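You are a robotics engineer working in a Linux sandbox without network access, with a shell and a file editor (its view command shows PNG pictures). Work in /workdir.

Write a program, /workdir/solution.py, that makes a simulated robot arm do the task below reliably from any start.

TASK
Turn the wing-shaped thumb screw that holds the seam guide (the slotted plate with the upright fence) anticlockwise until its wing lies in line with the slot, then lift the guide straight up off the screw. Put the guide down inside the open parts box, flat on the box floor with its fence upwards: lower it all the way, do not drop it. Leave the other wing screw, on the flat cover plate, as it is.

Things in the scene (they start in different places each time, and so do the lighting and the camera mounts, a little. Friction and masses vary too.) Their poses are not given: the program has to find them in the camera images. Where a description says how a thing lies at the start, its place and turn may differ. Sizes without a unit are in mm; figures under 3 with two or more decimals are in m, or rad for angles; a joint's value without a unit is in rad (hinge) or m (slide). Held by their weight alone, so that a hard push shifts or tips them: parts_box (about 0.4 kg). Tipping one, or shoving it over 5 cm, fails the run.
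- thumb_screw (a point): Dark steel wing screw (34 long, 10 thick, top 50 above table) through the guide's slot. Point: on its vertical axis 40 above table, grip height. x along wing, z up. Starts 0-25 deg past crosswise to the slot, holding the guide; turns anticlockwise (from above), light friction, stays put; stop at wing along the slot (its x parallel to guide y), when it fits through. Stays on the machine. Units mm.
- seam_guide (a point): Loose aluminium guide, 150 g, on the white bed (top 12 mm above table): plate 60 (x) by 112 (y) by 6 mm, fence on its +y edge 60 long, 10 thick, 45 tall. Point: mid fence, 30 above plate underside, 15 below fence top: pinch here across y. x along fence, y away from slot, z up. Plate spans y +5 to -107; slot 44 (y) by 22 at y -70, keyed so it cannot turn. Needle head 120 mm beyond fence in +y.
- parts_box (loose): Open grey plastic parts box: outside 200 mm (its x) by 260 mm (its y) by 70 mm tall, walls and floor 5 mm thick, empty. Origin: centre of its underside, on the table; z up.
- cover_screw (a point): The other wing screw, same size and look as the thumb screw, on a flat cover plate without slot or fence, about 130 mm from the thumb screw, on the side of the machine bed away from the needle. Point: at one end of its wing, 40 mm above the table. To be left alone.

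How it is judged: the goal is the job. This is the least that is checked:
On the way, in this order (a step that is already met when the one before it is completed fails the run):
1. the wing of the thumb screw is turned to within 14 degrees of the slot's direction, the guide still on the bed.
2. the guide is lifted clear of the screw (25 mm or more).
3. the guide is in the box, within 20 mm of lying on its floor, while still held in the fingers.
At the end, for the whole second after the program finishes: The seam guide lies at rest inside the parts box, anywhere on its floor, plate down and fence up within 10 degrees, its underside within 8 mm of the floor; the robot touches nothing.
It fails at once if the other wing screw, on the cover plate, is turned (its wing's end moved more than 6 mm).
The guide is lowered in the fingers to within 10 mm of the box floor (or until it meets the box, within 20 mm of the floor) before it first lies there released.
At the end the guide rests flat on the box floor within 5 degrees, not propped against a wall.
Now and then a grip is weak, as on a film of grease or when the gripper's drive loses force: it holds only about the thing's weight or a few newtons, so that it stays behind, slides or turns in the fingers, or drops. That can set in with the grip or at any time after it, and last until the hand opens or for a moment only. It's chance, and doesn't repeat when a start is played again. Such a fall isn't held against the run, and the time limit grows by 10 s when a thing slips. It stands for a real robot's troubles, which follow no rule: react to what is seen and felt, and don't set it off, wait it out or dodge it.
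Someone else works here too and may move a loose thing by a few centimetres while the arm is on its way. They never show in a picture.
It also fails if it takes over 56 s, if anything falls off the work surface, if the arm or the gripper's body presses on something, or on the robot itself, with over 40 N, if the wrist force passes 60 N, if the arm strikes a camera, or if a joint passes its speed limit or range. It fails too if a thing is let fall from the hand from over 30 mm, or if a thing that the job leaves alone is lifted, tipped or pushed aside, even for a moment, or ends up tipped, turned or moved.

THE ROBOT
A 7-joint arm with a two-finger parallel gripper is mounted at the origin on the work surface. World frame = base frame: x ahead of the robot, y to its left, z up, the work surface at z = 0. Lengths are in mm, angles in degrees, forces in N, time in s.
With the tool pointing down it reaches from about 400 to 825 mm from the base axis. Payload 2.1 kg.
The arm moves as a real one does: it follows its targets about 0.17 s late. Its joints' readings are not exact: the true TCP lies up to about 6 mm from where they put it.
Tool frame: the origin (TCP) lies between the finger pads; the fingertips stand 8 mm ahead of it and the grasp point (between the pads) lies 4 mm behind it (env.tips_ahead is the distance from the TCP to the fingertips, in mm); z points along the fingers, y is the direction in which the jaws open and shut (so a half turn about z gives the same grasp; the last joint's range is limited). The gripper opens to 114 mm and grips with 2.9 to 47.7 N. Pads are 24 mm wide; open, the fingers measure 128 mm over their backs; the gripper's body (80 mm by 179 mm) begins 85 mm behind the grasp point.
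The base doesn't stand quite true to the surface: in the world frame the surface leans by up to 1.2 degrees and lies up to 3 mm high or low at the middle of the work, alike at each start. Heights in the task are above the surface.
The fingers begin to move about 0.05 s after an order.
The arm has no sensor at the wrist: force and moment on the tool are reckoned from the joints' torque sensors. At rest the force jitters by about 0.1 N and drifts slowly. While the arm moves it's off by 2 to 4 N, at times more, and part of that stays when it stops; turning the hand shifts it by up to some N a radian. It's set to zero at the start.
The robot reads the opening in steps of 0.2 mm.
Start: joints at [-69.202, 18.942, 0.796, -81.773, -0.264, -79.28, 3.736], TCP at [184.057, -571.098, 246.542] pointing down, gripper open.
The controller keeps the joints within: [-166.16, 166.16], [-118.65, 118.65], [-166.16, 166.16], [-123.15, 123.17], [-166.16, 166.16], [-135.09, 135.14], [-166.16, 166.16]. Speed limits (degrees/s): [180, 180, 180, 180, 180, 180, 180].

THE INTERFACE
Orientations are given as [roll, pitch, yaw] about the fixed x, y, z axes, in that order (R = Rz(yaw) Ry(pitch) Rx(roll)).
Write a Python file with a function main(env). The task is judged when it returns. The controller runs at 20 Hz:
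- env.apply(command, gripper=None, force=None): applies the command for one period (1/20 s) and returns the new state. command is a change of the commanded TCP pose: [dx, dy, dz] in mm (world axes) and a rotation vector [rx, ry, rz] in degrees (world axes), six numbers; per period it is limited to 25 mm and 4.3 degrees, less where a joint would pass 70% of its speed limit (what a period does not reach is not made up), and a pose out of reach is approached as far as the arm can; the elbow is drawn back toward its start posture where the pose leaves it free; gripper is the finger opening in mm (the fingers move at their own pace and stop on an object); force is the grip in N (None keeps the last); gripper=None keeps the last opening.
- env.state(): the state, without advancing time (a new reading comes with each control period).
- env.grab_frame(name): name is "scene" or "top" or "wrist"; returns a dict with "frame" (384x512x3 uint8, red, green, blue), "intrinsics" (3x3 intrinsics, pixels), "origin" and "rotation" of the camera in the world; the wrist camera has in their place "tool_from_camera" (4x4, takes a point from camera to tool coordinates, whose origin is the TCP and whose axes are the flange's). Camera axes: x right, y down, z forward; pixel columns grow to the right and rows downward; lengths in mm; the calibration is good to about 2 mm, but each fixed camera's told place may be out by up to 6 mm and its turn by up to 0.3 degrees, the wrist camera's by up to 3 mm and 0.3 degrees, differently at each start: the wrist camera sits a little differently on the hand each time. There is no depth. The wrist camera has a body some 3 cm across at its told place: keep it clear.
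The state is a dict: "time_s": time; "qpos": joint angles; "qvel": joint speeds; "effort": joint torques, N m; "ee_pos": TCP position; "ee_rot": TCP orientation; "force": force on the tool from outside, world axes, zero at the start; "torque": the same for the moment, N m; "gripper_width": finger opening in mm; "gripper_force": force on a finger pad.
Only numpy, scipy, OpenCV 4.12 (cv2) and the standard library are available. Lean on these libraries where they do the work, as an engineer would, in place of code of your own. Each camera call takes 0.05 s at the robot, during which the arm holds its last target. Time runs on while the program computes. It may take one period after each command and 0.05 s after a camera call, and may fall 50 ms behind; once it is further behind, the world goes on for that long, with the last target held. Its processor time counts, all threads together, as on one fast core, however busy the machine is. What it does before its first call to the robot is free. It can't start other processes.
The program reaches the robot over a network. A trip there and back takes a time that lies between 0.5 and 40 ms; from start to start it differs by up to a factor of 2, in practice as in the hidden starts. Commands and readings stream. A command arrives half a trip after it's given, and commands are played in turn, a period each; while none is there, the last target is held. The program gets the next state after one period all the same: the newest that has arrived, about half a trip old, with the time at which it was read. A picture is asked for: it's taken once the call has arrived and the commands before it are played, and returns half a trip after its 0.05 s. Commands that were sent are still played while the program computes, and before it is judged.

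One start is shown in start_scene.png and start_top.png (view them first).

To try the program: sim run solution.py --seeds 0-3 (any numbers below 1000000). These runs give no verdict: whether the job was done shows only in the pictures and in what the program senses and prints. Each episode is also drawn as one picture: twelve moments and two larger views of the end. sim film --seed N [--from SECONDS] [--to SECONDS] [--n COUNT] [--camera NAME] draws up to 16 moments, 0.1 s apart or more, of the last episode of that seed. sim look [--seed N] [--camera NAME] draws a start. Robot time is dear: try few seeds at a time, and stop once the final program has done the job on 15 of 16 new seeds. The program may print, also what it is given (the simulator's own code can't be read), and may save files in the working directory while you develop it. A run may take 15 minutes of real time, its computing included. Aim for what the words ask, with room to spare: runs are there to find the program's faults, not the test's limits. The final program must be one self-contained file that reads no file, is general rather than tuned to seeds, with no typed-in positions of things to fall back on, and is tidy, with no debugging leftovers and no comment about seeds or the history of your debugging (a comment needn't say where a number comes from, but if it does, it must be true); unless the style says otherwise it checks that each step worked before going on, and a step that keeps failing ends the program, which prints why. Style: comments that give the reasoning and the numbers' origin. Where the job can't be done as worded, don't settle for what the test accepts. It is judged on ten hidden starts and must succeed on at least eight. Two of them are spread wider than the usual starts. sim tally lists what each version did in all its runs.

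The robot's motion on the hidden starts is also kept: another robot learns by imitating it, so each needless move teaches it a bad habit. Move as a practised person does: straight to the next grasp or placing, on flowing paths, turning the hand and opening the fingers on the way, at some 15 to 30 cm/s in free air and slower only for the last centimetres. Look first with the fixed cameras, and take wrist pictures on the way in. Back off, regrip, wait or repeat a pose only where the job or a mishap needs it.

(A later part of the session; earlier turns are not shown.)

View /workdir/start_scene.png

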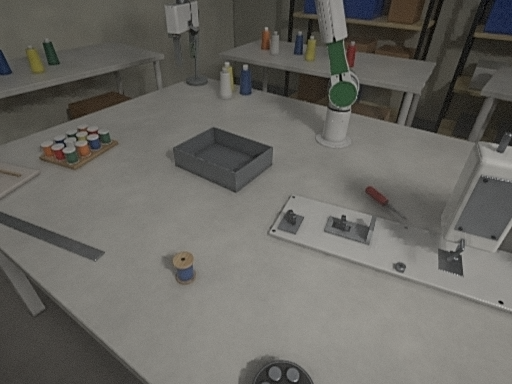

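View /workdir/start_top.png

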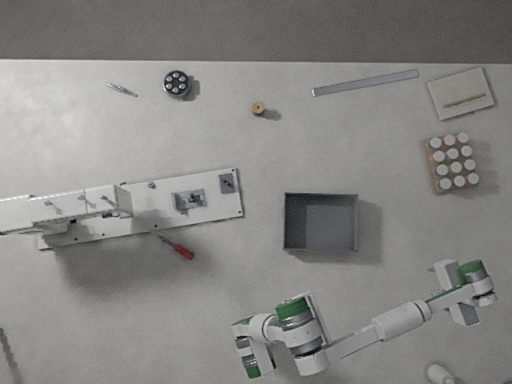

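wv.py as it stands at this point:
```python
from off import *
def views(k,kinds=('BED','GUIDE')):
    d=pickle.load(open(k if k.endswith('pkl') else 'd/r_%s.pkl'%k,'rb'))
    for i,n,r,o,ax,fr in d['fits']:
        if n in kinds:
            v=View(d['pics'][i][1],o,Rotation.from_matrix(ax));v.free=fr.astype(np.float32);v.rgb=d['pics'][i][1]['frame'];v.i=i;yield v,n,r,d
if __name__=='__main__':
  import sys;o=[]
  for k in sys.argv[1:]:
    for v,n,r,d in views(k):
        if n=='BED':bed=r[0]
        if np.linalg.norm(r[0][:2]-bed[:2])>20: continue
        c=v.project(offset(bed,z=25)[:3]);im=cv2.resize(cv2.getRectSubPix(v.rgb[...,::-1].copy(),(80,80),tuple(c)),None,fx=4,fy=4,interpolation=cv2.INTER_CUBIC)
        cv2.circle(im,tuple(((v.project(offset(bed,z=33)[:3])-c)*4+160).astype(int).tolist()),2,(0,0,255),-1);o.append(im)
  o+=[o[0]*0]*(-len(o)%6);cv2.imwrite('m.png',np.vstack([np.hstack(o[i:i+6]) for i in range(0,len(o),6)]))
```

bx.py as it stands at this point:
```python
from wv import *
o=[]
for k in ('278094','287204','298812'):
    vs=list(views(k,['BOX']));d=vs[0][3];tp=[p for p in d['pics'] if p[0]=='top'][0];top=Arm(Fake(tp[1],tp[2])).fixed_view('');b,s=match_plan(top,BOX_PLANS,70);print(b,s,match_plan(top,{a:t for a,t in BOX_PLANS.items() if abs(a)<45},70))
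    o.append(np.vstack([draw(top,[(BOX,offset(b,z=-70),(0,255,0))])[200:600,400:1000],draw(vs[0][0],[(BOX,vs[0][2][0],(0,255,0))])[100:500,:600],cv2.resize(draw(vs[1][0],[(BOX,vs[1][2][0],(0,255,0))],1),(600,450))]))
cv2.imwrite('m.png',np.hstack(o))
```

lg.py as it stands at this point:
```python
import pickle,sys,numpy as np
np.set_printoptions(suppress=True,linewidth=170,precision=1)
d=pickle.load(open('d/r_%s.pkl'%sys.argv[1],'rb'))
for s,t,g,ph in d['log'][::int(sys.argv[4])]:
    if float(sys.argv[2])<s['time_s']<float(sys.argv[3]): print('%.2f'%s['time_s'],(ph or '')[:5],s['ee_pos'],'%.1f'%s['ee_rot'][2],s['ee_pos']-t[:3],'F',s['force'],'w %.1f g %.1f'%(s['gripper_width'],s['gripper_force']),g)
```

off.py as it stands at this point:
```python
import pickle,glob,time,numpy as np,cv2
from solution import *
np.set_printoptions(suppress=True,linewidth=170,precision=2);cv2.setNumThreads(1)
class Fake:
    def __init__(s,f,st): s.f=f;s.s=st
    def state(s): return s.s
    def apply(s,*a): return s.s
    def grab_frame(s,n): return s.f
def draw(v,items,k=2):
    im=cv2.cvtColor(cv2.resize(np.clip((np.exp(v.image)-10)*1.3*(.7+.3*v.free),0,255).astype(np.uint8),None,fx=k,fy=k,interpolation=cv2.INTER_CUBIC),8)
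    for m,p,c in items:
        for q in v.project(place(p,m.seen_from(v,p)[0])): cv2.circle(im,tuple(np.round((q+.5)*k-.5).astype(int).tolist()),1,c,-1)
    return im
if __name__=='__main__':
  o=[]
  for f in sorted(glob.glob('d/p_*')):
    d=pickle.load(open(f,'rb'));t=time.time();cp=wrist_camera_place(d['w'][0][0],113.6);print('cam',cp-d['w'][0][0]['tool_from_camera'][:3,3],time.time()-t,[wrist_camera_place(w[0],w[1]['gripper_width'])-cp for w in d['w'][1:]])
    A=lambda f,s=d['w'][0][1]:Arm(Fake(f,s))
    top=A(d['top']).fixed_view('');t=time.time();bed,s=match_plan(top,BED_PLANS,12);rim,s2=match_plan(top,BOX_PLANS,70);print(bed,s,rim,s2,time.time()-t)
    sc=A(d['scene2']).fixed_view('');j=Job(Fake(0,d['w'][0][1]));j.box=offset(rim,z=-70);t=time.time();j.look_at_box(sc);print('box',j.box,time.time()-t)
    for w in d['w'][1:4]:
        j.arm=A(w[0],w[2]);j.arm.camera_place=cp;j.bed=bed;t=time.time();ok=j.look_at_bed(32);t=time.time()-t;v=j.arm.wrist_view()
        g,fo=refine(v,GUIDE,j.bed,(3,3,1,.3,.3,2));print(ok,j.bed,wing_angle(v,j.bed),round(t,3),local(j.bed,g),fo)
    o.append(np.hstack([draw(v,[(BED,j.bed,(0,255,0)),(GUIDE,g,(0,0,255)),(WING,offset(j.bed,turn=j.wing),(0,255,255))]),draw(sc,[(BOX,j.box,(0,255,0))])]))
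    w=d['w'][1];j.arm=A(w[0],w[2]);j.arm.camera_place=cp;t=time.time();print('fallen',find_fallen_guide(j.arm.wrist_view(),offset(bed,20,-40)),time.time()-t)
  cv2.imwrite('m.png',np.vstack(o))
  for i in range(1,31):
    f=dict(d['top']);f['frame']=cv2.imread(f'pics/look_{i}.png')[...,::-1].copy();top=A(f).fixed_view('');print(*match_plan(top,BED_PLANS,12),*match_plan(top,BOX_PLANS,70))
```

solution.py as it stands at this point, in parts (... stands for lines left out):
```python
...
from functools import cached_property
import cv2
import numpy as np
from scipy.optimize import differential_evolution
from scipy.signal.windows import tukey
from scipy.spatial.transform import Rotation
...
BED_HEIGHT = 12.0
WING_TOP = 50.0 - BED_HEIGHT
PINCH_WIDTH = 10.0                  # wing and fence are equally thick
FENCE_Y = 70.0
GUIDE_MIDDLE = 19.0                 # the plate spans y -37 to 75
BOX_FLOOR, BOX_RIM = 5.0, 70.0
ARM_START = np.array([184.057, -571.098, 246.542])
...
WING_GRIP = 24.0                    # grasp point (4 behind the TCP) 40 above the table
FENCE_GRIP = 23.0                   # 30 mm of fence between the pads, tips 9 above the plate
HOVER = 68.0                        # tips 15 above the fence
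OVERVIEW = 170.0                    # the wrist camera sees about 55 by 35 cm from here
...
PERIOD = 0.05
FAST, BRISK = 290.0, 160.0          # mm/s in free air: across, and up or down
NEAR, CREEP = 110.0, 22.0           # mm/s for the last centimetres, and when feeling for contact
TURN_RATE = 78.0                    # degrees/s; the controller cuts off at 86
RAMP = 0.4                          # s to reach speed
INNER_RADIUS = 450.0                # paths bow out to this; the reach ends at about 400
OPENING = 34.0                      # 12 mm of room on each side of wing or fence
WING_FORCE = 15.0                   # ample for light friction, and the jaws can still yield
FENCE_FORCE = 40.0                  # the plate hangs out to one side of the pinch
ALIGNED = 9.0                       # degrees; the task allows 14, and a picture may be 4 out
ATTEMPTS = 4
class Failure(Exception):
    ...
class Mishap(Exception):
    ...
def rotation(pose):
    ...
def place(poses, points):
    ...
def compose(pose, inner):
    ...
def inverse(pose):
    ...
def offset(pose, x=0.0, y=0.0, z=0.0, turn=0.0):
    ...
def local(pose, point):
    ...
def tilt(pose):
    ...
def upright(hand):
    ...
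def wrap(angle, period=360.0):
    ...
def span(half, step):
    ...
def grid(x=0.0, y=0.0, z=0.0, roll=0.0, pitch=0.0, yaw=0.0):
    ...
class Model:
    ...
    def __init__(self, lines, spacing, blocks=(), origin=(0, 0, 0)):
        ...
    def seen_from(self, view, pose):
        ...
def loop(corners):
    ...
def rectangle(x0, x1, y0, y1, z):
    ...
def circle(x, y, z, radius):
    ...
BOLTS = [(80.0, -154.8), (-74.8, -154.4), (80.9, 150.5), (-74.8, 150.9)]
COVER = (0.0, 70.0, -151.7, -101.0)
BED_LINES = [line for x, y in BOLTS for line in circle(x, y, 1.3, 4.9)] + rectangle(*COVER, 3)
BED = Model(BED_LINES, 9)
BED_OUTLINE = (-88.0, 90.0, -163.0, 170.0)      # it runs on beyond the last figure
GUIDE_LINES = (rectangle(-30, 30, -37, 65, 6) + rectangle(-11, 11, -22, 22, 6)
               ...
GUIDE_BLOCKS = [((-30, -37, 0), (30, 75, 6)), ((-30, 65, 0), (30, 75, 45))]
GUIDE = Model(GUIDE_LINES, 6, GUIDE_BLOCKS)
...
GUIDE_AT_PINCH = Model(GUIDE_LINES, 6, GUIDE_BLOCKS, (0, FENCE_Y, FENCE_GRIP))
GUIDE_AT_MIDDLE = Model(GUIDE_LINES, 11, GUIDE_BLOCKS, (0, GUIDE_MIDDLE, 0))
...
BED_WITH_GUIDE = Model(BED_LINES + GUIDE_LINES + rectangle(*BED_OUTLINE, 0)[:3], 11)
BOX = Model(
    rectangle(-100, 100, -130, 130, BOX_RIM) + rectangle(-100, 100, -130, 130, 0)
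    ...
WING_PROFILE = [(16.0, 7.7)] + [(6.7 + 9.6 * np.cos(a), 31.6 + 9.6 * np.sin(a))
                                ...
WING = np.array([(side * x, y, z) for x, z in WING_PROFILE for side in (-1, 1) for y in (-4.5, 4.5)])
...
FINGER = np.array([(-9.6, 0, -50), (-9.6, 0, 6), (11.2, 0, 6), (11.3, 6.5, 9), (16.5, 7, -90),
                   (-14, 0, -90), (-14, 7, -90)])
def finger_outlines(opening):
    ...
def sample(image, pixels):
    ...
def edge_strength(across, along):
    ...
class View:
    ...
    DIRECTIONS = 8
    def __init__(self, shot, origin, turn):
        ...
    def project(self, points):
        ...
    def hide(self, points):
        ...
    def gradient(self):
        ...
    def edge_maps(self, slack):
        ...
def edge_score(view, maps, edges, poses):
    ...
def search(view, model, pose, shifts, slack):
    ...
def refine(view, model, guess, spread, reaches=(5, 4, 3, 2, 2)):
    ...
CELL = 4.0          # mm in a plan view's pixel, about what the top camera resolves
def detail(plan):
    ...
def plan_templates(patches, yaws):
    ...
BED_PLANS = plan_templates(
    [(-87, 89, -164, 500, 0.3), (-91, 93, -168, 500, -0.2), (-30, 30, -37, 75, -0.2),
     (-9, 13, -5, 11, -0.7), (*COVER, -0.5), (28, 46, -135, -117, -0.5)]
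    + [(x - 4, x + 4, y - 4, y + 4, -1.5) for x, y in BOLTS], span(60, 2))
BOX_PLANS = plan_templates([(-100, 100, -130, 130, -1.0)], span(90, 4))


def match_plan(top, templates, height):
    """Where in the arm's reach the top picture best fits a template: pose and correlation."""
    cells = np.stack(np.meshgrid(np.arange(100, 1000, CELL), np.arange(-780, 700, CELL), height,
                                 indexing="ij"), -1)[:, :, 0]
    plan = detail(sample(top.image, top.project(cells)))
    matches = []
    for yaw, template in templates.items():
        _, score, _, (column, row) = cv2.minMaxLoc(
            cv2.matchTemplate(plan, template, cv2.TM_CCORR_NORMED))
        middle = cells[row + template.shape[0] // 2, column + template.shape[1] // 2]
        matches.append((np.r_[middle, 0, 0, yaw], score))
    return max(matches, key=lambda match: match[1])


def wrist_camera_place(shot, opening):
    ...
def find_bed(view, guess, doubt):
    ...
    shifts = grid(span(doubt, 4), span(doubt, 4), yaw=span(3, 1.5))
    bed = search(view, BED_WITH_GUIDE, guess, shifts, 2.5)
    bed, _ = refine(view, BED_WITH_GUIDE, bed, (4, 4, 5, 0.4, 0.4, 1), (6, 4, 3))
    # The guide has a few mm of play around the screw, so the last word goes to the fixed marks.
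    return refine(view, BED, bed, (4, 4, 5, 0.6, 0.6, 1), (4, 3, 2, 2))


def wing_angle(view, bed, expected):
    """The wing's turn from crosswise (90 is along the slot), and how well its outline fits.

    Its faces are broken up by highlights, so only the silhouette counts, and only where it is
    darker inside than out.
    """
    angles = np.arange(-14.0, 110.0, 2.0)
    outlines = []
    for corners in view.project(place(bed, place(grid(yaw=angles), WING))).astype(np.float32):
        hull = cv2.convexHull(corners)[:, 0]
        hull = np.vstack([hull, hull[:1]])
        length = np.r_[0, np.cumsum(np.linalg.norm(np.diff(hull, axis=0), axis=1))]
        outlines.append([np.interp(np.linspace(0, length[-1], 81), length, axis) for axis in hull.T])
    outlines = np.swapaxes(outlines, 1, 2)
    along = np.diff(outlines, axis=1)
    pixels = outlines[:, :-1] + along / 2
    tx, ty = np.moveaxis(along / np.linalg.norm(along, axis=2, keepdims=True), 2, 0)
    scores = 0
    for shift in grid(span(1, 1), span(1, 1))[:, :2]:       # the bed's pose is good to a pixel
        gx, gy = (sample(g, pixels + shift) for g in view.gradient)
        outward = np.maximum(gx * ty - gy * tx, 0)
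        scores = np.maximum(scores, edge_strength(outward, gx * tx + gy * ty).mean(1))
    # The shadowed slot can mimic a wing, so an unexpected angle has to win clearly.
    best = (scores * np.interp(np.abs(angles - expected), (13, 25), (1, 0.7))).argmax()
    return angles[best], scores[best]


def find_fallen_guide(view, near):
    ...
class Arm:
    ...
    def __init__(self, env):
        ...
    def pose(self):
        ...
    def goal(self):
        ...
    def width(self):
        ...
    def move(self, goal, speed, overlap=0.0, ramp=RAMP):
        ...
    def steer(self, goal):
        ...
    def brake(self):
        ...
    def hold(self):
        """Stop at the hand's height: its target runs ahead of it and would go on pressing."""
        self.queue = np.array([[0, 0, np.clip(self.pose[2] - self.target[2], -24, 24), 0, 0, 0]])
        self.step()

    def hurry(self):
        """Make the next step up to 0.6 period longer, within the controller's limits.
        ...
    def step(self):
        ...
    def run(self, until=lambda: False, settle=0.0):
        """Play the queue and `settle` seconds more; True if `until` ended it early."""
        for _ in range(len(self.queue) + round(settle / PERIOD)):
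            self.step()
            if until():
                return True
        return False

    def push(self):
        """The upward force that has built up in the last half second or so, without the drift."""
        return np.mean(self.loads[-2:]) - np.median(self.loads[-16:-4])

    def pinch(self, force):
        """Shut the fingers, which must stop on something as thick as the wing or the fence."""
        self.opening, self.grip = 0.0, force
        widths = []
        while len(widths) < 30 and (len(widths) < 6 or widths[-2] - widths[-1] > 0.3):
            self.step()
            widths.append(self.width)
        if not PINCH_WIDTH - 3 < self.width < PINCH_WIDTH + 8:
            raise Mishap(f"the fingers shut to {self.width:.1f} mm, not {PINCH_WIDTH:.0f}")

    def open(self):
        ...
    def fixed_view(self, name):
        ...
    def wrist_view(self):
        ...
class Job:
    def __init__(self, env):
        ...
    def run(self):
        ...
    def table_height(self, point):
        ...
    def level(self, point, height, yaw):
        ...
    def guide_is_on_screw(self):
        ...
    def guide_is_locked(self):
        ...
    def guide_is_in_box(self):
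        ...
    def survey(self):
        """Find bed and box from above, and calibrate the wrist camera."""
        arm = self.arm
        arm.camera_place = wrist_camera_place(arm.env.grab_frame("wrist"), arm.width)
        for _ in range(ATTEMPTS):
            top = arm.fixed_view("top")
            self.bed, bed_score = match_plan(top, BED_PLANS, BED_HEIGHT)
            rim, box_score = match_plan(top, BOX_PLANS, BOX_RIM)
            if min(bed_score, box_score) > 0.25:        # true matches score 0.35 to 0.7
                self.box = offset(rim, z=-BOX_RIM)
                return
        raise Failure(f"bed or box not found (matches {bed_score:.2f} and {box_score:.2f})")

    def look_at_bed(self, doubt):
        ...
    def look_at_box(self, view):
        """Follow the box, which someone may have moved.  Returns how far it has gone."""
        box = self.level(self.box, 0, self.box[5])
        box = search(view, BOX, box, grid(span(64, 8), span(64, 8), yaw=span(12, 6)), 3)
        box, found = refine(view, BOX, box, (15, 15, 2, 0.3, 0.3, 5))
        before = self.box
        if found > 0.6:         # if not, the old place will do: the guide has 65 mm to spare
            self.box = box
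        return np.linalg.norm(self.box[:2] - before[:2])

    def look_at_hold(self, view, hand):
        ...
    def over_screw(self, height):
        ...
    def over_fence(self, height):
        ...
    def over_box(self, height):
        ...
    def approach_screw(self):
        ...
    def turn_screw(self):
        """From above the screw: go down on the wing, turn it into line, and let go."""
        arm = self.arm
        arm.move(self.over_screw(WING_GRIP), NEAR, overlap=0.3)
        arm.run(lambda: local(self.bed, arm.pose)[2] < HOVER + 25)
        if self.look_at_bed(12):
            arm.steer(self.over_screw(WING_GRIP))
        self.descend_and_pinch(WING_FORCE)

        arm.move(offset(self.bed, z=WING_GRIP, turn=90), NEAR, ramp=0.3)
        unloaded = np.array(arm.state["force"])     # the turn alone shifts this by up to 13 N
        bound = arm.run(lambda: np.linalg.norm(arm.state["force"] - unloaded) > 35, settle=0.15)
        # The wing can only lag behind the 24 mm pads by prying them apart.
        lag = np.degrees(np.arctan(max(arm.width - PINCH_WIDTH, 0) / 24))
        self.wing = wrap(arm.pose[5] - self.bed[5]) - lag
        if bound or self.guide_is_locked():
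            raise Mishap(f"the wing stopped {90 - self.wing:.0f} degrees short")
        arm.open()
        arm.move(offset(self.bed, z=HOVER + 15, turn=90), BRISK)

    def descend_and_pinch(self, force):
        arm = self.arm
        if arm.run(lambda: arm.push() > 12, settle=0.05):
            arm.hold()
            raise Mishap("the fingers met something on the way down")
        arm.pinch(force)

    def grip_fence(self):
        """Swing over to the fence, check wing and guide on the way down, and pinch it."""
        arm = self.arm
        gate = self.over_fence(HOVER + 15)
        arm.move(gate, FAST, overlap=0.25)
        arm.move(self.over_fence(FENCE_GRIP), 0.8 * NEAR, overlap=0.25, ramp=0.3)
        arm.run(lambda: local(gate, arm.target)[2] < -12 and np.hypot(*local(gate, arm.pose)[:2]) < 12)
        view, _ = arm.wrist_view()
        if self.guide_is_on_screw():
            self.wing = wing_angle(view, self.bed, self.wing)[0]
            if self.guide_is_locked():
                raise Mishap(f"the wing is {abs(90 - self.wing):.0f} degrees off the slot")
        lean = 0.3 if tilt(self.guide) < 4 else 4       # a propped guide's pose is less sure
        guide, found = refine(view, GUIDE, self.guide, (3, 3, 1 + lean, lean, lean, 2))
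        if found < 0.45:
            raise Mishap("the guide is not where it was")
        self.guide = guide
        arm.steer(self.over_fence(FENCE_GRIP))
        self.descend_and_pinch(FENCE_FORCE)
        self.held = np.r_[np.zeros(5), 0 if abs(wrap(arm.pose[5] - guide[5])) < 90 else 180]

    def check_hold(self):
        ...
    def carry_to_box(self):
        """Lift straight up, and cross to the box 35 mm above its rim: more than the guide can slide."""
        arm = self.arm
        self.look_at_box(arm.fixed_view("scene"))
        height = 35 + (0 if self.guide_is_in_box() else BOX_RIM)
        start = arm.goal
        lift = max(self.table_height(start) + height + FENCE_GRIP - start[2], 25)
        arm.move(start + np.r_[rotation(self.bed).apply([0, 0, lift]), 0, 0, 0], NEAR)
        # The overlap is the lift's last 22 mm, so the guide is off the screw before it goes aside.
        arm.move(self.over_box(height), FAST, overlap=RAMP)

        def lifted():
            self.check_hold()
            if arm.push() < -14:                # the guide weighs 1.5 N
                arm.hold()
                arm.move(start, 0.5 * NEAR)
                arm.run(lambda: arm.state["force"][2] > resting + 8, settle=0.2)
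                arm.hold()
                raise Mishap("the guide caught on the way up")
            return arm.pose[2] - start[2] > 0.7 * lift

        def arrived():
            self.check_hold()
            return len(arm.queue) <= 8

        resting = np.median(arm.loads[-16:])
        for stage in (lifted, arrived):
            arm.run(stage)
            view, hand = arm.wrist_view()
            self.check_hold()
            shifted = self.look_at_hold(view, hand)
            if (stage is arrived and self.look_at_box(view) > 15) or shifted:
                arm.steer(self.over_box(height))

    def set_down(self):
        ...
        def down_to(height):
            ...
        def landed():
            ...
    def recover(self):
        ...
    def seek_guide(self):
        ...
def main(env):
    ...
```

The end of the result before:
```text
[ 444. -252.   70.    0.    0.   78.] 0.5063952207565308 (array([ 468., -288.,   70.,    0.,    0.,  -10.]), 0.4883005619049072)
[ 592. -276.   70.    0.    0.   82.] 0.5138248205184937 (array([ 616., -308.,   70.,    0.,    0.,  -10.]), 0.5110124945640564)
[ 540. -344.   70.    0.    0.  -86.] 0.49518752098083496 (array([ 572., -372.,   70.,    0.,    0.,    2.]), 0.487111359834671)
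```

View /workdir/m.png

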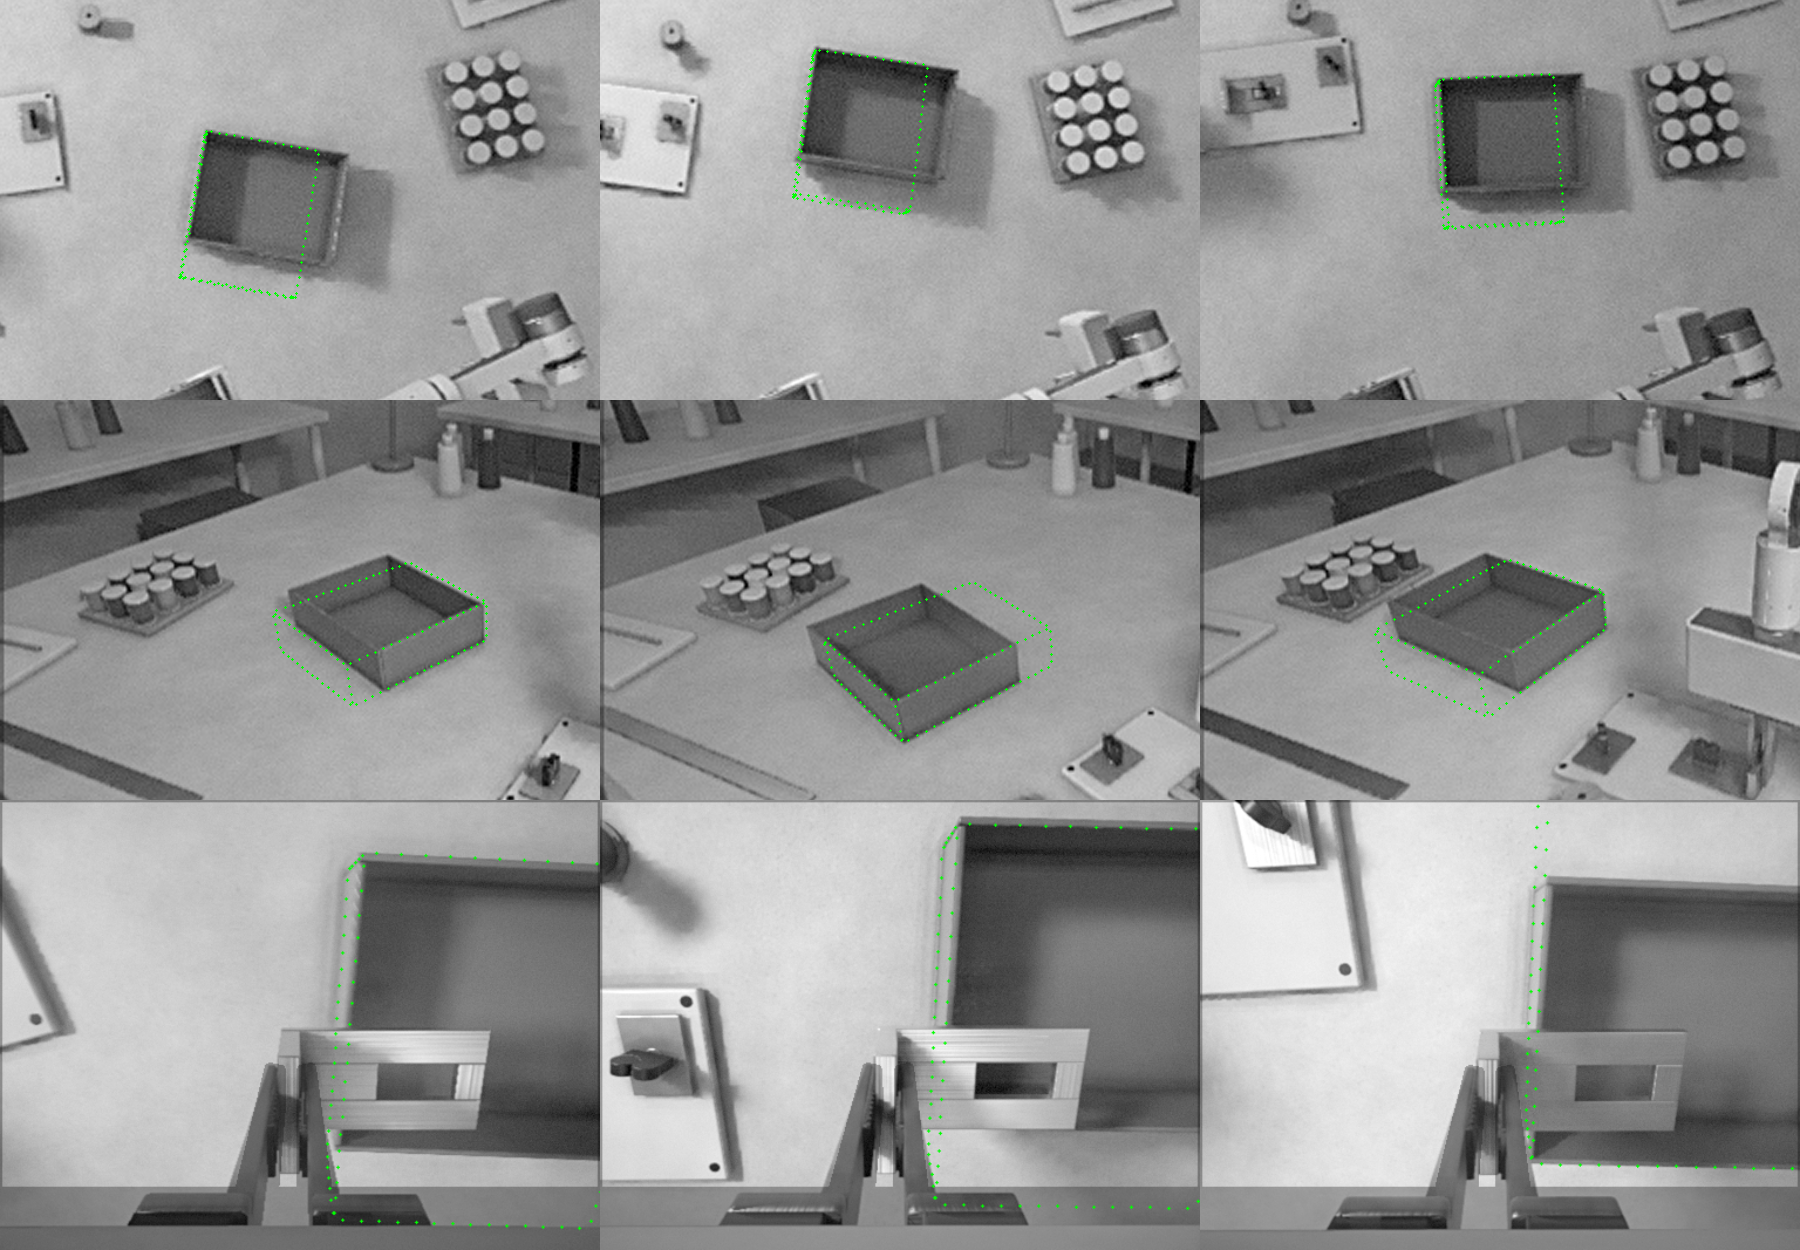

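```bash
cd /workdir; cat > ed.py <<'E'
exec(open('edlib.py').read())
rep('''def match_plan(top, templates, height):
    """Where in the arm's reach the top picture best fits a template: pose and correlation."""''','''def match_plan(top, templates, height, cap):
    """Where in the arm's reach the top picture best fits a template: pose and correlation.

    Contrast is capped at `cap`, so that one deeply shadowed corner cannot outvote the rest.
    """''')
rep("plan = detail(sample(top.image, top.project(cells)))","plan = np.tanh(detail(sample(top.image, top.project(cells))) / cap)")
rep("BED_PLANS, BED_HEIGHT)","BED_PLANS, BED_HEIGHT, 0.5)")
rep("BOX_PLANS, BOX_RIM)","BOX_PLANS, BOX_RIM, 0.05)")
rep('''                self.box = offset(rim, z=-BOX_RIM)
''','''                # From above its long and short sides can be mistaken; not so from the side.
                scene = arm.fixed_view("scene")
                fits = [find_box(scene, offset(rim, z=-BOX_RIM, turn=turn)) for turn in (0, 90)]
                box, found = max(fits, key=lambda fit: fit[1])
                self.box = box if found > 0.75 else offset(rim, z=-BOX_RIM)
''')
between("        box = self.level(self.box, 0, self.box[5])","        before = self.box","        box, found = find_box(view, self.level(self.box, 0, self.box[5]))\n")
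rep('''def wing_angle(''','''def find_box(view, guess):
    """The box's pose from a guess within 6 cm and 12 degrees, and the share of its edges found."""
    box = search(view, BOX, guess, grid(span(64, 8), span(64, 8), yaw=span(12, 4)), 3)
    return refine(view, BOX, box, (15, 15, 2, 0.3, 0.3, 5))


def wing_angle(''')
rep('''        self.look_at_box(arm.fixed_view("scene"))
        height''','''        height''')
rep('''        self.descend_and_pinch(WING_FORCE)
''','''        self.descend()
        arm.pinch(WING_FORCE)
''')
rep('''        self.descend_and_pinch(FENCE_FORCE)
''','''        self.descend()
        arm.pinch(FENCE_FORCE, meanwhile=lambda: self.look_at_box(arm.fixed_view("scene")))
''')
rep("def descend_and_pinch(self, force):","def descend(self):")
rep("        arm.pinch(force)\n","")
rep("def pinch(self, force):","def pinch(self, force, meanwhile=lambda: None):")
rep('''        widths = []
        while len(widths) < 30 and (len(widths) < 6 or''','''        self.step()
        meanwhile()
        widths = []
        while len(widths) < 30 and (len(widths) < 4 or''')
open('solution.py','w').write(s)
E
python3 ed.py; cat > bx.py <<'E'
from wv import *
T=[[p for p in pickle.load(open(f,'rb'))['pics'] if p[0]=='top'][0] for f in sorted(glob.glob('d/r_*'))]
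T+=[(0,dict(T[7][1],frame=cv2.imread(f'pics/look_{i}.png')[...,::-1].copy()),T[7][2]) for i in range(14,31)]
for tp in T:
    top=Arm(Fake(tp[1],tp[2])).fixed_view('');b,s=match_plan(top,BOX_PLANS,70,.05);print(b[5],'%.2f %.2f bed %.2f'%(s,match_plan(top,{a:t for a,t in BOX_PLANS.items() if abs(a)>45},70,.05)[1],match_plan(top,BED_PLANS,12,.5)[1]),end=' | ')
E
python3 bx.py
cat > hook.py <<'E'

def HOOK(s,g,f):
    m=s.mem;k=int(abs(s.pics[1][1]['origin'][0])*1000);ph,dt,kind=PLAN[k];t=s.e.state()['time_s']
    if m.get('ph')==ph: m.setdefault('t0',t)
    if 't0' in m and t>m['t0']+dt and not m.get('over'):
        if g and g>1: m['over']=1
        elif kind=='drop':
            if t<m['t0']+dt+.25: return 16,f
        else: return g,2.9
    return g,f
E
(cat solution.py tail.py hook.py; echo "PLAN={284984:('carry_to_box',0,'weak'),267683:('carry_to_box',.3,'drop'),279164:('carry_to_box',1.0,'drop'),292201:('carry_to_box',1.35,'drop'),268771:('carry_to_box',1.95,'drop'),277550:('set_down',.2,'drop')}") > dev.py; sim run dev.py --seeds 0-5 | grep -v -e BED -e BOX
```

```text
-6.0 0.58 0.35 bed 0.54 | -2.0 0.45 0.38 bed 0.45 | -2.0 0.59 0.34 bed 0.49 | 2.0 0.42 0.34 bed 0.54 | -90.0 0.39 0.39 bed 0.53 | 78.0 0.35 0.35 bed 0.48 | -2.0 0.47 0.31 bed 0.58 | 6.0 0.56 0.39 bed 0.50 | 82.0 0.39 0.39 bed 0.44 | 10.0 0.46 0.33 bed 0.46 | -2.0 0.55 0.37 bed 0.65 | -86.0 0.32 0.32 bed 0.49 | -6.0 0.46 0.36 bed 0.50 | -10.0 0.40 0.34 bed 0.35 | 2.0 0.57 0.38 bed 0.55 | -10.0 0.55 0.43 bed 0.49 | -2.0 0.50 0.39 bed 0.41 | 82.0 0.35 0.35 bed 0.48 | -10.0 0.46 0.35 bed 0.64 | -82.0 0.43 0.43 bed 0.49 | -2.0 0.55 0.34 bed 0.46 | -6.0 0.62 0.38 bed 0.45 | 10.0 0.44 0.36 bed 0.57 | -2.0 0.56 0.34 bed 0.56 | -10.0 0.44 0.33 bed 0.43 | 10.0 0.44 0.34 bed 0.46 | 86.0 0.39 0.39 bed 0.40 | 10.0 0.44 0.35 bed 0.46 | 6.0 0.52 0.32 bed 0.50 | 6.0 0.47 0.35 bed 0.48 | 10.0 0.46 0.35 bed 0.54 | 10.0 0.44 0.39 bed 0.44 | 2.0 0.41 0.36 bed 0.52 | seed 0: ran (17.06 s, 0.21 s of it while the program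 computed)
  peaks (forces smoothed over 0.04 s; joint_speed as a share of its limit): {'wrist_N': 6.7, 'joint_speed': 0.43}
  printed:
    approach_screw 0.39
       wing 16 0.70
    turn_screw 3.66
       wing 18 0.62
    grip_fence 6.88
       wing 90 0.58
       GUIDE [654.  185.4  12.    0.7   1.1 -11.2] 0.89
    carry_to_box 10.05
    set_down 12.83
       GUIDE [ 602.8 -335.4   -2.2    0.7    0.5    8. ] 0.99
    DONE
    key 284984
seed 1: ran (19.57 s, 0.21 s of it while the program computed)
  peaks (forces smoothed over 0.04 s; joint_speed as a share of its limit): {'wrist_N': 14.23, 'joint_speed': 0.45}
  printed:
    approach_screw 0.39
       wing 10 0.64
    turn_screw 3.15
       wing 12 0.61
    grip_fence 6.52
       wing 92 0.69
       GUIDE [472.  120.2  15.4   0.6   0.5   9.3] 0.89
    carry_to_box 9.69
    At 10.5 s the guide slipped out of the fingers.
    recover 10.49
       GUIDE [470.  120.9  15.4   0.    0.5  12. ] 0.86
       wing 92 0.68
    grip_fence 11.21
       wing 90 0.65
       GUIDE [470.6 121.3  15.9   0.    0.5  12.3] 0.89
    carry_to_box 12.63
    set_down 15.36
       GUIDE [ 450.2 -397.1    0.6    1.     1.2   -4.4] 0.96
    DONE
    key 267683
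seed 2: ran (21.61 s, 0.43 s of it while the program computed)
  peaks (forces smoothed over 0.04 s; joint_speed as a share of its limit): {'wrist_N': 3.37, 'joint_speed': 0.44}; upsets: ['parts_box was moved 19 mm at 17.0 s']
  printed:
    approach_screw 0.36
       wing 0 0.60
    turn_screw 3.02
       wing 4 0.75
    grip_fence 6.58
       wing 88 0.68
       GUIDE [549.   49.2  10.6   0.3   0.9 -10.2] 0.93
    carry_to_box 9.77
    At 11.2 s the guide slipped out of the fingers.
    recover 11.23
       GUIDE [553.9  54.5  11.6   0.7   0.7  -1.9] 0.38
       GUIDE [594.8  52.7  11.6   0.5   0.1  -0.5] 0.97
       GUIDE [594.3  54.9   1.1   0.4   0.7  -0.4] 0.88
       GUIDE [594.7  53.5   9.7   0.5   0.6  -0.3] 0.97
       GUIDE [594.7  52.9  11.1   0.4   0.7  -0.3] 0.96
    grip_fence 12.76
       GUIDE [593.2  52.8  11.2   0.6   0.1  -0.5] 0.95
    carry_to_box 14.97
    set_down 17.14
       GUIDE [ 540.9 -321.6    0.6    0.2    0.5   -2.3] 0.98
    DONE
    key 279164
seed 3: ran (21.33 s, 0.5 s of it while the program computed)
  peaks (forces smoothed over 0.04 s; joint_speed as a share of its limit): {'wrist_N': 15.56, 'joint_speed': 0.44}; upsets: ['parts_box was moved 25 mm at 1.0 s']
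  printed:
    approach_screw 0.37
       wing 6 0.62
    turn_screw 2.98
       wing 6 0.77
    grip_fence 6.34
       wing 90 0.62
       GUIDE [549.9  24.1  10.1   0.7   0.8   1. ] 0.9
    carry_to_box 9.53
    At 11.3 s the guide slipped out of the fingers.
    recover 11.34
       GUIDE [556.6  27.5   9.1   0.2   0.8  -1.5] 0.55
       GUIDE [508.8 -90.4  11.3  -3.    0.1  16.2] 0.94
       GUIDE [507.8 -88.   -0.3   1.    0.5  16.3] 0.84
       GUIDE [508.1 -88.7   5.6   0.8   0.5  16.3] 0.93
       GUIDE [508.4 -89.2   9.6   0.9   0.4  16.3] 0.9
    grip_fence 12.83
       GUIDE [506.8 -90.5   7.9   0.8   0.5  16.7] 0.95
    carry_to_box 14.95
    set_down 17.12
       GUIDE [ 410.8 -419.3   -1.4    0.7    0.4   -2. ] 0.97
    DONE
    key 292201
seed 4: ran (18.32 s, 1.51 s of it while the program computed)
  peaks (forces smoothed over 0.04 s; joint_speed as a share of its limit): {'wrist_N': 5.63, 'joint_speed': 0.42}
  printed:
    approach_screw 0.37
       wing 8 0.61
    turn_screw 3.48
       wing 6 0.71
    grip_fence 6.84
       wing 92 0.60
       GUIDE [674.3 123.7  10.1   0.5   0.7 -10. ] 0.86
    carry_to_box 10.02
    At 12.5 s the guide slipped out of the fingers.
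    recover 12.5
       GUIDE [683.3 114.7  10.1   0.5   0.7  -1. ] 0.0
       GUIDE [ 583.1 -190.    33.1  -40.9   -2.6   -3. ] 0.54
       GUIDE [600.2 -68.4   3.4 -11.4   1.2 169.4] 0.57
       GUIDE [ 544.1 -126.    -9.3    3.7   20.3  -91.8] 0.67
       GUIDE [ 580.9  -89.    38.3    4.4    2.5 -178.1] 0.5
       GUIDE [ 544.9 -127.9   -1.4   -0.9    0.5  -93.4] 0.5
       GUIDE [ 544.4 -128.7    2.7   -0.9    0.5  -93.3] 0.51
       GUIDE [ 543.9 -129.8    9.    -0.9    0.4  -92.2] 0.49
       GUIDE [ 587.9 -164.6   13.5  -40.1   -3.3   -4.1] 0.53
       GUIDE [ 544.8 -171.1   26.1    5.1   13.1  -91.5] 0.59
       GUIDE [ 567.9 -298.9   49.2   10.4    1.   177.9] 0.54
       GUIDE [ 585.3 -318.5   44.8   29.9   18.3 -176.6] 0.47
       GUIDE [ 543.7 -170.2   -0.8   -0.9    0.5  -92.1] 0.44
       GUIDE [ 543.6 -169.6    4.3   -0.8    0.5  -92.3] 0.52
       GUIDE [ 545.5 -167.7    9.9   -0.6    0.5  -90.3] 0.44
       GUIDE [ 415.8 -182.1   11.1    1.2   31.9   -8.5] 0.53
       GUIDE [ 458.8 -177.9   -7.5   14.2   -6.6   -8.8] 0.46
       GUIDE [598.6 -74.2  32.1  13.4   6.7 170.6] 0.54
       GUIDE [ 548.  -145.9   45.     1.7   28.9  -91.7] 0.55
       GUIDE [ 548.4 -145.    -2.1   -0.5    0.5  -93.4] 0.48
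       GUIDE [ 548.4 -145.3    2.8   -0.5    0.5  -93.7] 0.48
       GUIDE [ 548.2 -145.9    9.5   -0.5    0.5  -93.7] 0.51
    FAIL the guide cannot be found lying fence upwards
    key 268771
seed 5: ran (21.66 s, 0.5 s of it while the program computed)
  peaks (forces smoothed over 0.04 s; joint_speed as a share of its limit): {'wrist_N': 11.15, 'joint_speed': 0.43}
  printed:
    approach_screw 0.38
       wing 2 0.54
    turn_screw 3.24
       wing 4 0.66
    grip_fence 6.81
       wing 88 0.72
       GUIDE [600.   67.8  11.3   0.3   0.6  -5.5] 0.95
    carry_to_box 9.97
    set_down 12.51
    At 13.2 s the guide slipped out of the fingers.
    recover 13.16
       GUIDE [591.   70.8  11.3   0.3   0.6   0.5] 0.0
       GUIDE [ 574.1 -396.1   -0.6    1.1    0.8  -34.6] 1.0
       GUIDE [ 573.9 -396.3   -1.6    0.     0.6  -34.5] 1.0
       GUIDE [ 573.9 -396.5   -0.2    0.1    0.6  -34.5] 1.0
       GUIDE [ 574.  -396.6    1.5    0.2    0.6  -34.6] 1.0
    grip_fence 15.44
       GUIDE [ 574.4 -395.9    0.     1.     0.6  -34.6] 0.97
    carry_to_box 17.46
    set_down 18.29
       GUIDE [ 553.9 -393.8   -1.8    0.4    0.8   -1.1] 0.97
    DONE
    key 277550
seed 0 drawn, picture: /workdir/pics/film_31_0.png
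seed 1 drawn, picture: /workdir/pics/film_31_1.png
seed 2 drawn, picture: /workdir/pics/film_31_2.png
seed 3 drawn, picture: /workdir/pics/film_31_3.png
seed 4 drawn, picture: /workdir/pics/film_31_4.png
seed 5 drawn, picture: /workdir/pics/film_31_5.png
6 run
```

View /workdir/pics/film_31_4.png

```bash
cd /workdir; python3 lg.py 284984 9.8 15.5 4; python3 -c "
from wv import *
vs={v.i:v for v,n,r,d in views('268771',['GUIDE'])};vs=list(vs.values())[1:]
o=[draw(v,[(GUIDE,np.array([583.1,-190.,33.1,-40.9,-2.6,-3.]),(0,255,0))]) for v in vs]
cv2.imwrite('m2.png',np.vstack([np.hstack(o[:2]),np.hstack(o[2:4])]))"
```

View /workdir/m2.png

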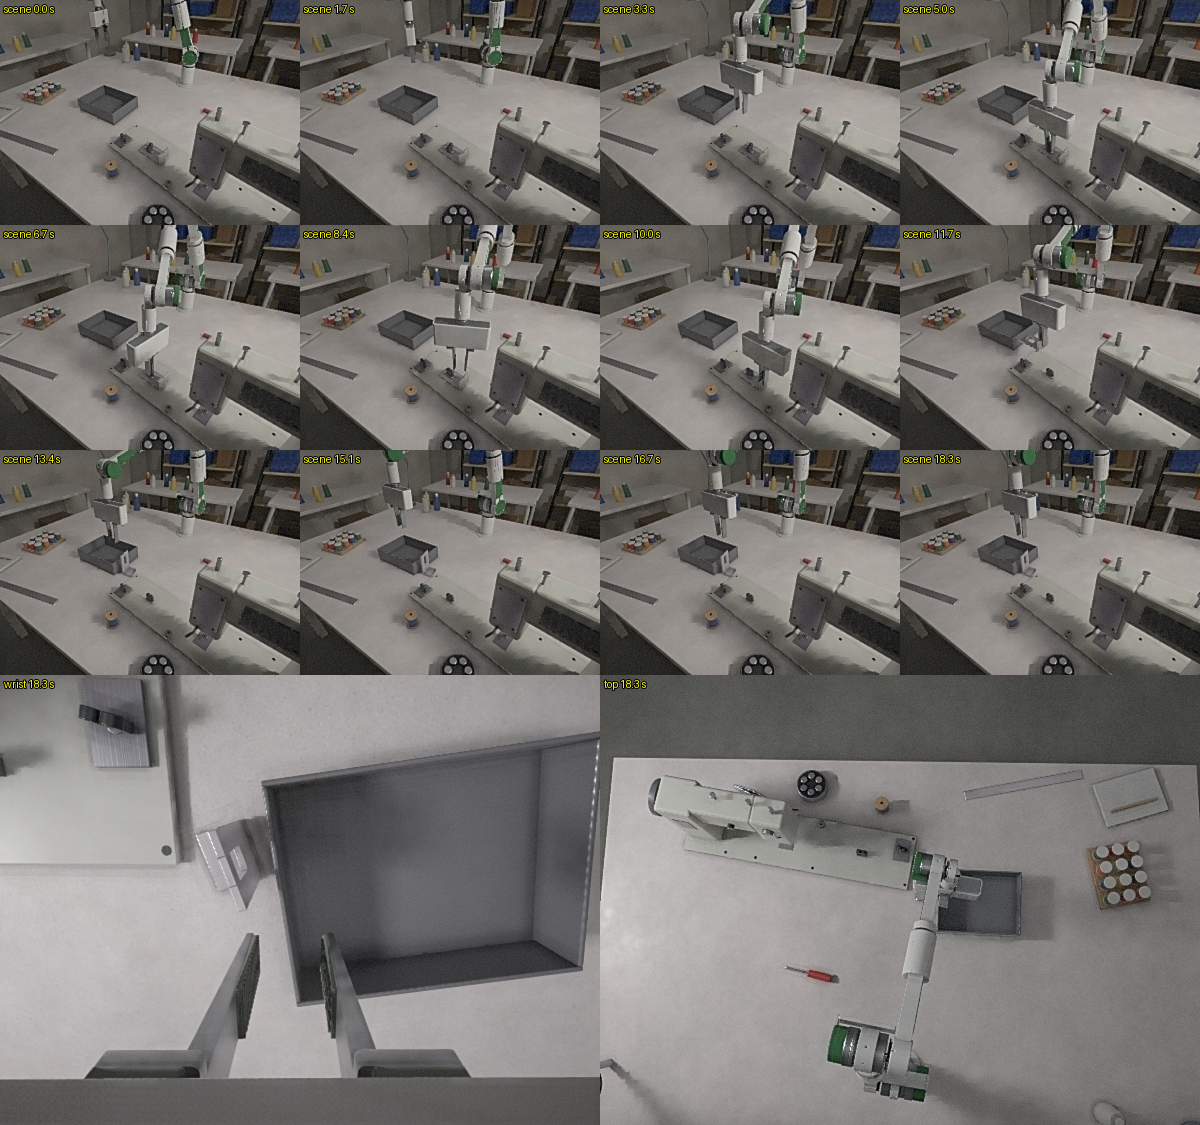

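```text
9.90 grip_ [668.2 253.7  36.2] -11.3 [ 0.2 -0.   0.3] F [-9.1 -3.9  1. ] w 19.4 g 0.0 0.0
10.10 carry [668.  253.7  35.9] -11.0 [ 0.1 -0.   0.1] F [-9.9 -3.4  2.4] w 9.8 g 40.0 0.0
10.30 carry [668.  253.7  35.9] -11.1 [ 0.   0.1 -5.3] F [-9.2 -3.2  3.6] w 10.0 g 2.9 0.0
10.50 carry [664.5 252.4  42.9] -11.3 [ -3.8  -1.  -17.4] F [-9.5 -2.3 -3.1] w 10.0 g 2.9 0.0
10.70 carry [667.3 252.8  67. ] -11.3 [ -1.2  -0.2 -15.2] F [-8.6 -2.3 -1.9] w 10.0 g 2.9 0.0
10.90 carry [668.4 252.9  90.2] -11.3 [ -0.4   0.1 -13.9] F [-8.6 -2.4 -3.2] w 10.0 g 2.9 0.0
11.17 carry [667.9 243.5 119.3] -11.0 [ 1.7 10.4 -5.3] F [-9.8 -2.7 -2.9] w 10.0 g 2.9 0.0
11.37 carry [663.8 209.  128.3] -9.5 [ 6.5 35.9  0.6] F [-9.5 -2.5 -1.1] w 10.0 g 2.9 0.0
11.57 carry [656.5 152.9 129.5] -7.3 [ 7.6 36.2  2.6] F [-9.  -2.3 -3.1] w 10.0 g 2.9 0.0
11.77 carry [648.3  96.3 129.1] -5.2 [ 7.8 36.   2.8] F [-9.6 -2.4 -2.6] w 10.0 g 2.9 0.0
11.97 carry [639.9  39.8 128.4] -3.1 [ 7.9 35.9  2.8] F [-10.   -3.1  -2.8] w 10.0 g 2.9 0.0
12.17 carry [631.6 -16.7 127.8] -1.0 [ 7.9 35.8  2.8] F [-10.6  -3.4  -3.5] w 10.0 g 2.9 0.0
12.37 carry [623.2 -73.1 127.1] 1.1 [ 8.  35.7  2.8] F [-10.1  -3.5  -1.5] w 10.0 g 2.9 0.0
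12.57 carry [ 613.5 -129.5  127.1] 3.2 [ 6.7 35.7  3.5] F [-9.7 -3.2 -1.9] w 10.0 g 2.9 0.0
12.77 carry [ 602.1 -185.   126.8] 5.3 [ 3.6 36.4  4. ] F [-9.9 -3.1 -2.3] w 10.0 g 2.9 0.0
13.03 set_d [ 592.9 -250.3  126.2] 6.8 [ 0.9 14.4  4.1] F [-9.8 -4.  -2.3] w 10.0 g 2.9 0.0
13.23 set_d [ 590.5 -267.1  121.1] 7.6 [-1.2  0.  11. ] F [-10.6  -5.5  -1.5] w 10.0 g 2.9 0.0
13.43 set_d [ 595.2 -266.5  100.7] 8.1 [ 3.5  0.6 19.6] F [-11.1  -5.1  -1.3] w 10.0 g 2.9 0.0
13.63 set_d [ 591.4 -265.1   69.6] 8.4 [-0.3  2.  18.8] F [-11.2  -7.   -2.1] w 10.0 g 2.9 0.0
13.83 set_d [ 591.4 -266.4   43.2] 8.1 [-0.3  0.7 10.4] F [-11.2  -5.6  -1.5] w 10.0 g 2.9 0.0
14.03 set_d [ 591.4 -267.    31.2] 8.0 [-0.2  0.1  3.9] F [-10.8  -4.3  -1.5] w 10.0 g 2.9 0.0
14.23 set_d [ 591.7 -267.2   26. ] 8.0 [ 0.  -0.1  3.1] F [-11.5  -5.1  -0.7] w 10.0 g 2.9 0.0
14.43 set_d [ 591.7 -267.2   21.4] 8.0 [ 0.  -0.1  2.9] F [-10.5  -6.3  -1.5] w 10.0 g 2.9 0.0
14.63 set_d [ 592.9 -267.7   19.9] 7.8 [ 1.3 -0.6 -1.1] F [-11.7  -5.4   4.8] w 9.8 g 40.0 34.0
14.83 set_d [ 592.1 -267.4   19.1] 7.9 [ 0.4 -0.3 -1.8] F [-10.4  -6.    0.1] w 28.8 g 0.0 34.0
15.03 set_d [ 591.4 -267.1   19.9] 8.0 [-0.4  0.1 -9. ] F [-9.6 -6.3 -0.7] w 33.9 g 0.0 34.0
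15.23 set_d [ 588.7 -266.2   37.4] 8.0 [ -3.4   1.4 -19.6] F [-10.   -5.4  -1.4] w 34.1 g 0.0 34.0
15.43 set_d [ 593.  -268.1   69. ] 8.1 [  0.5  -0.1 -18.5] F [-10.4  -6.   -1.7] w 34.1 g 0.0 34.0
```

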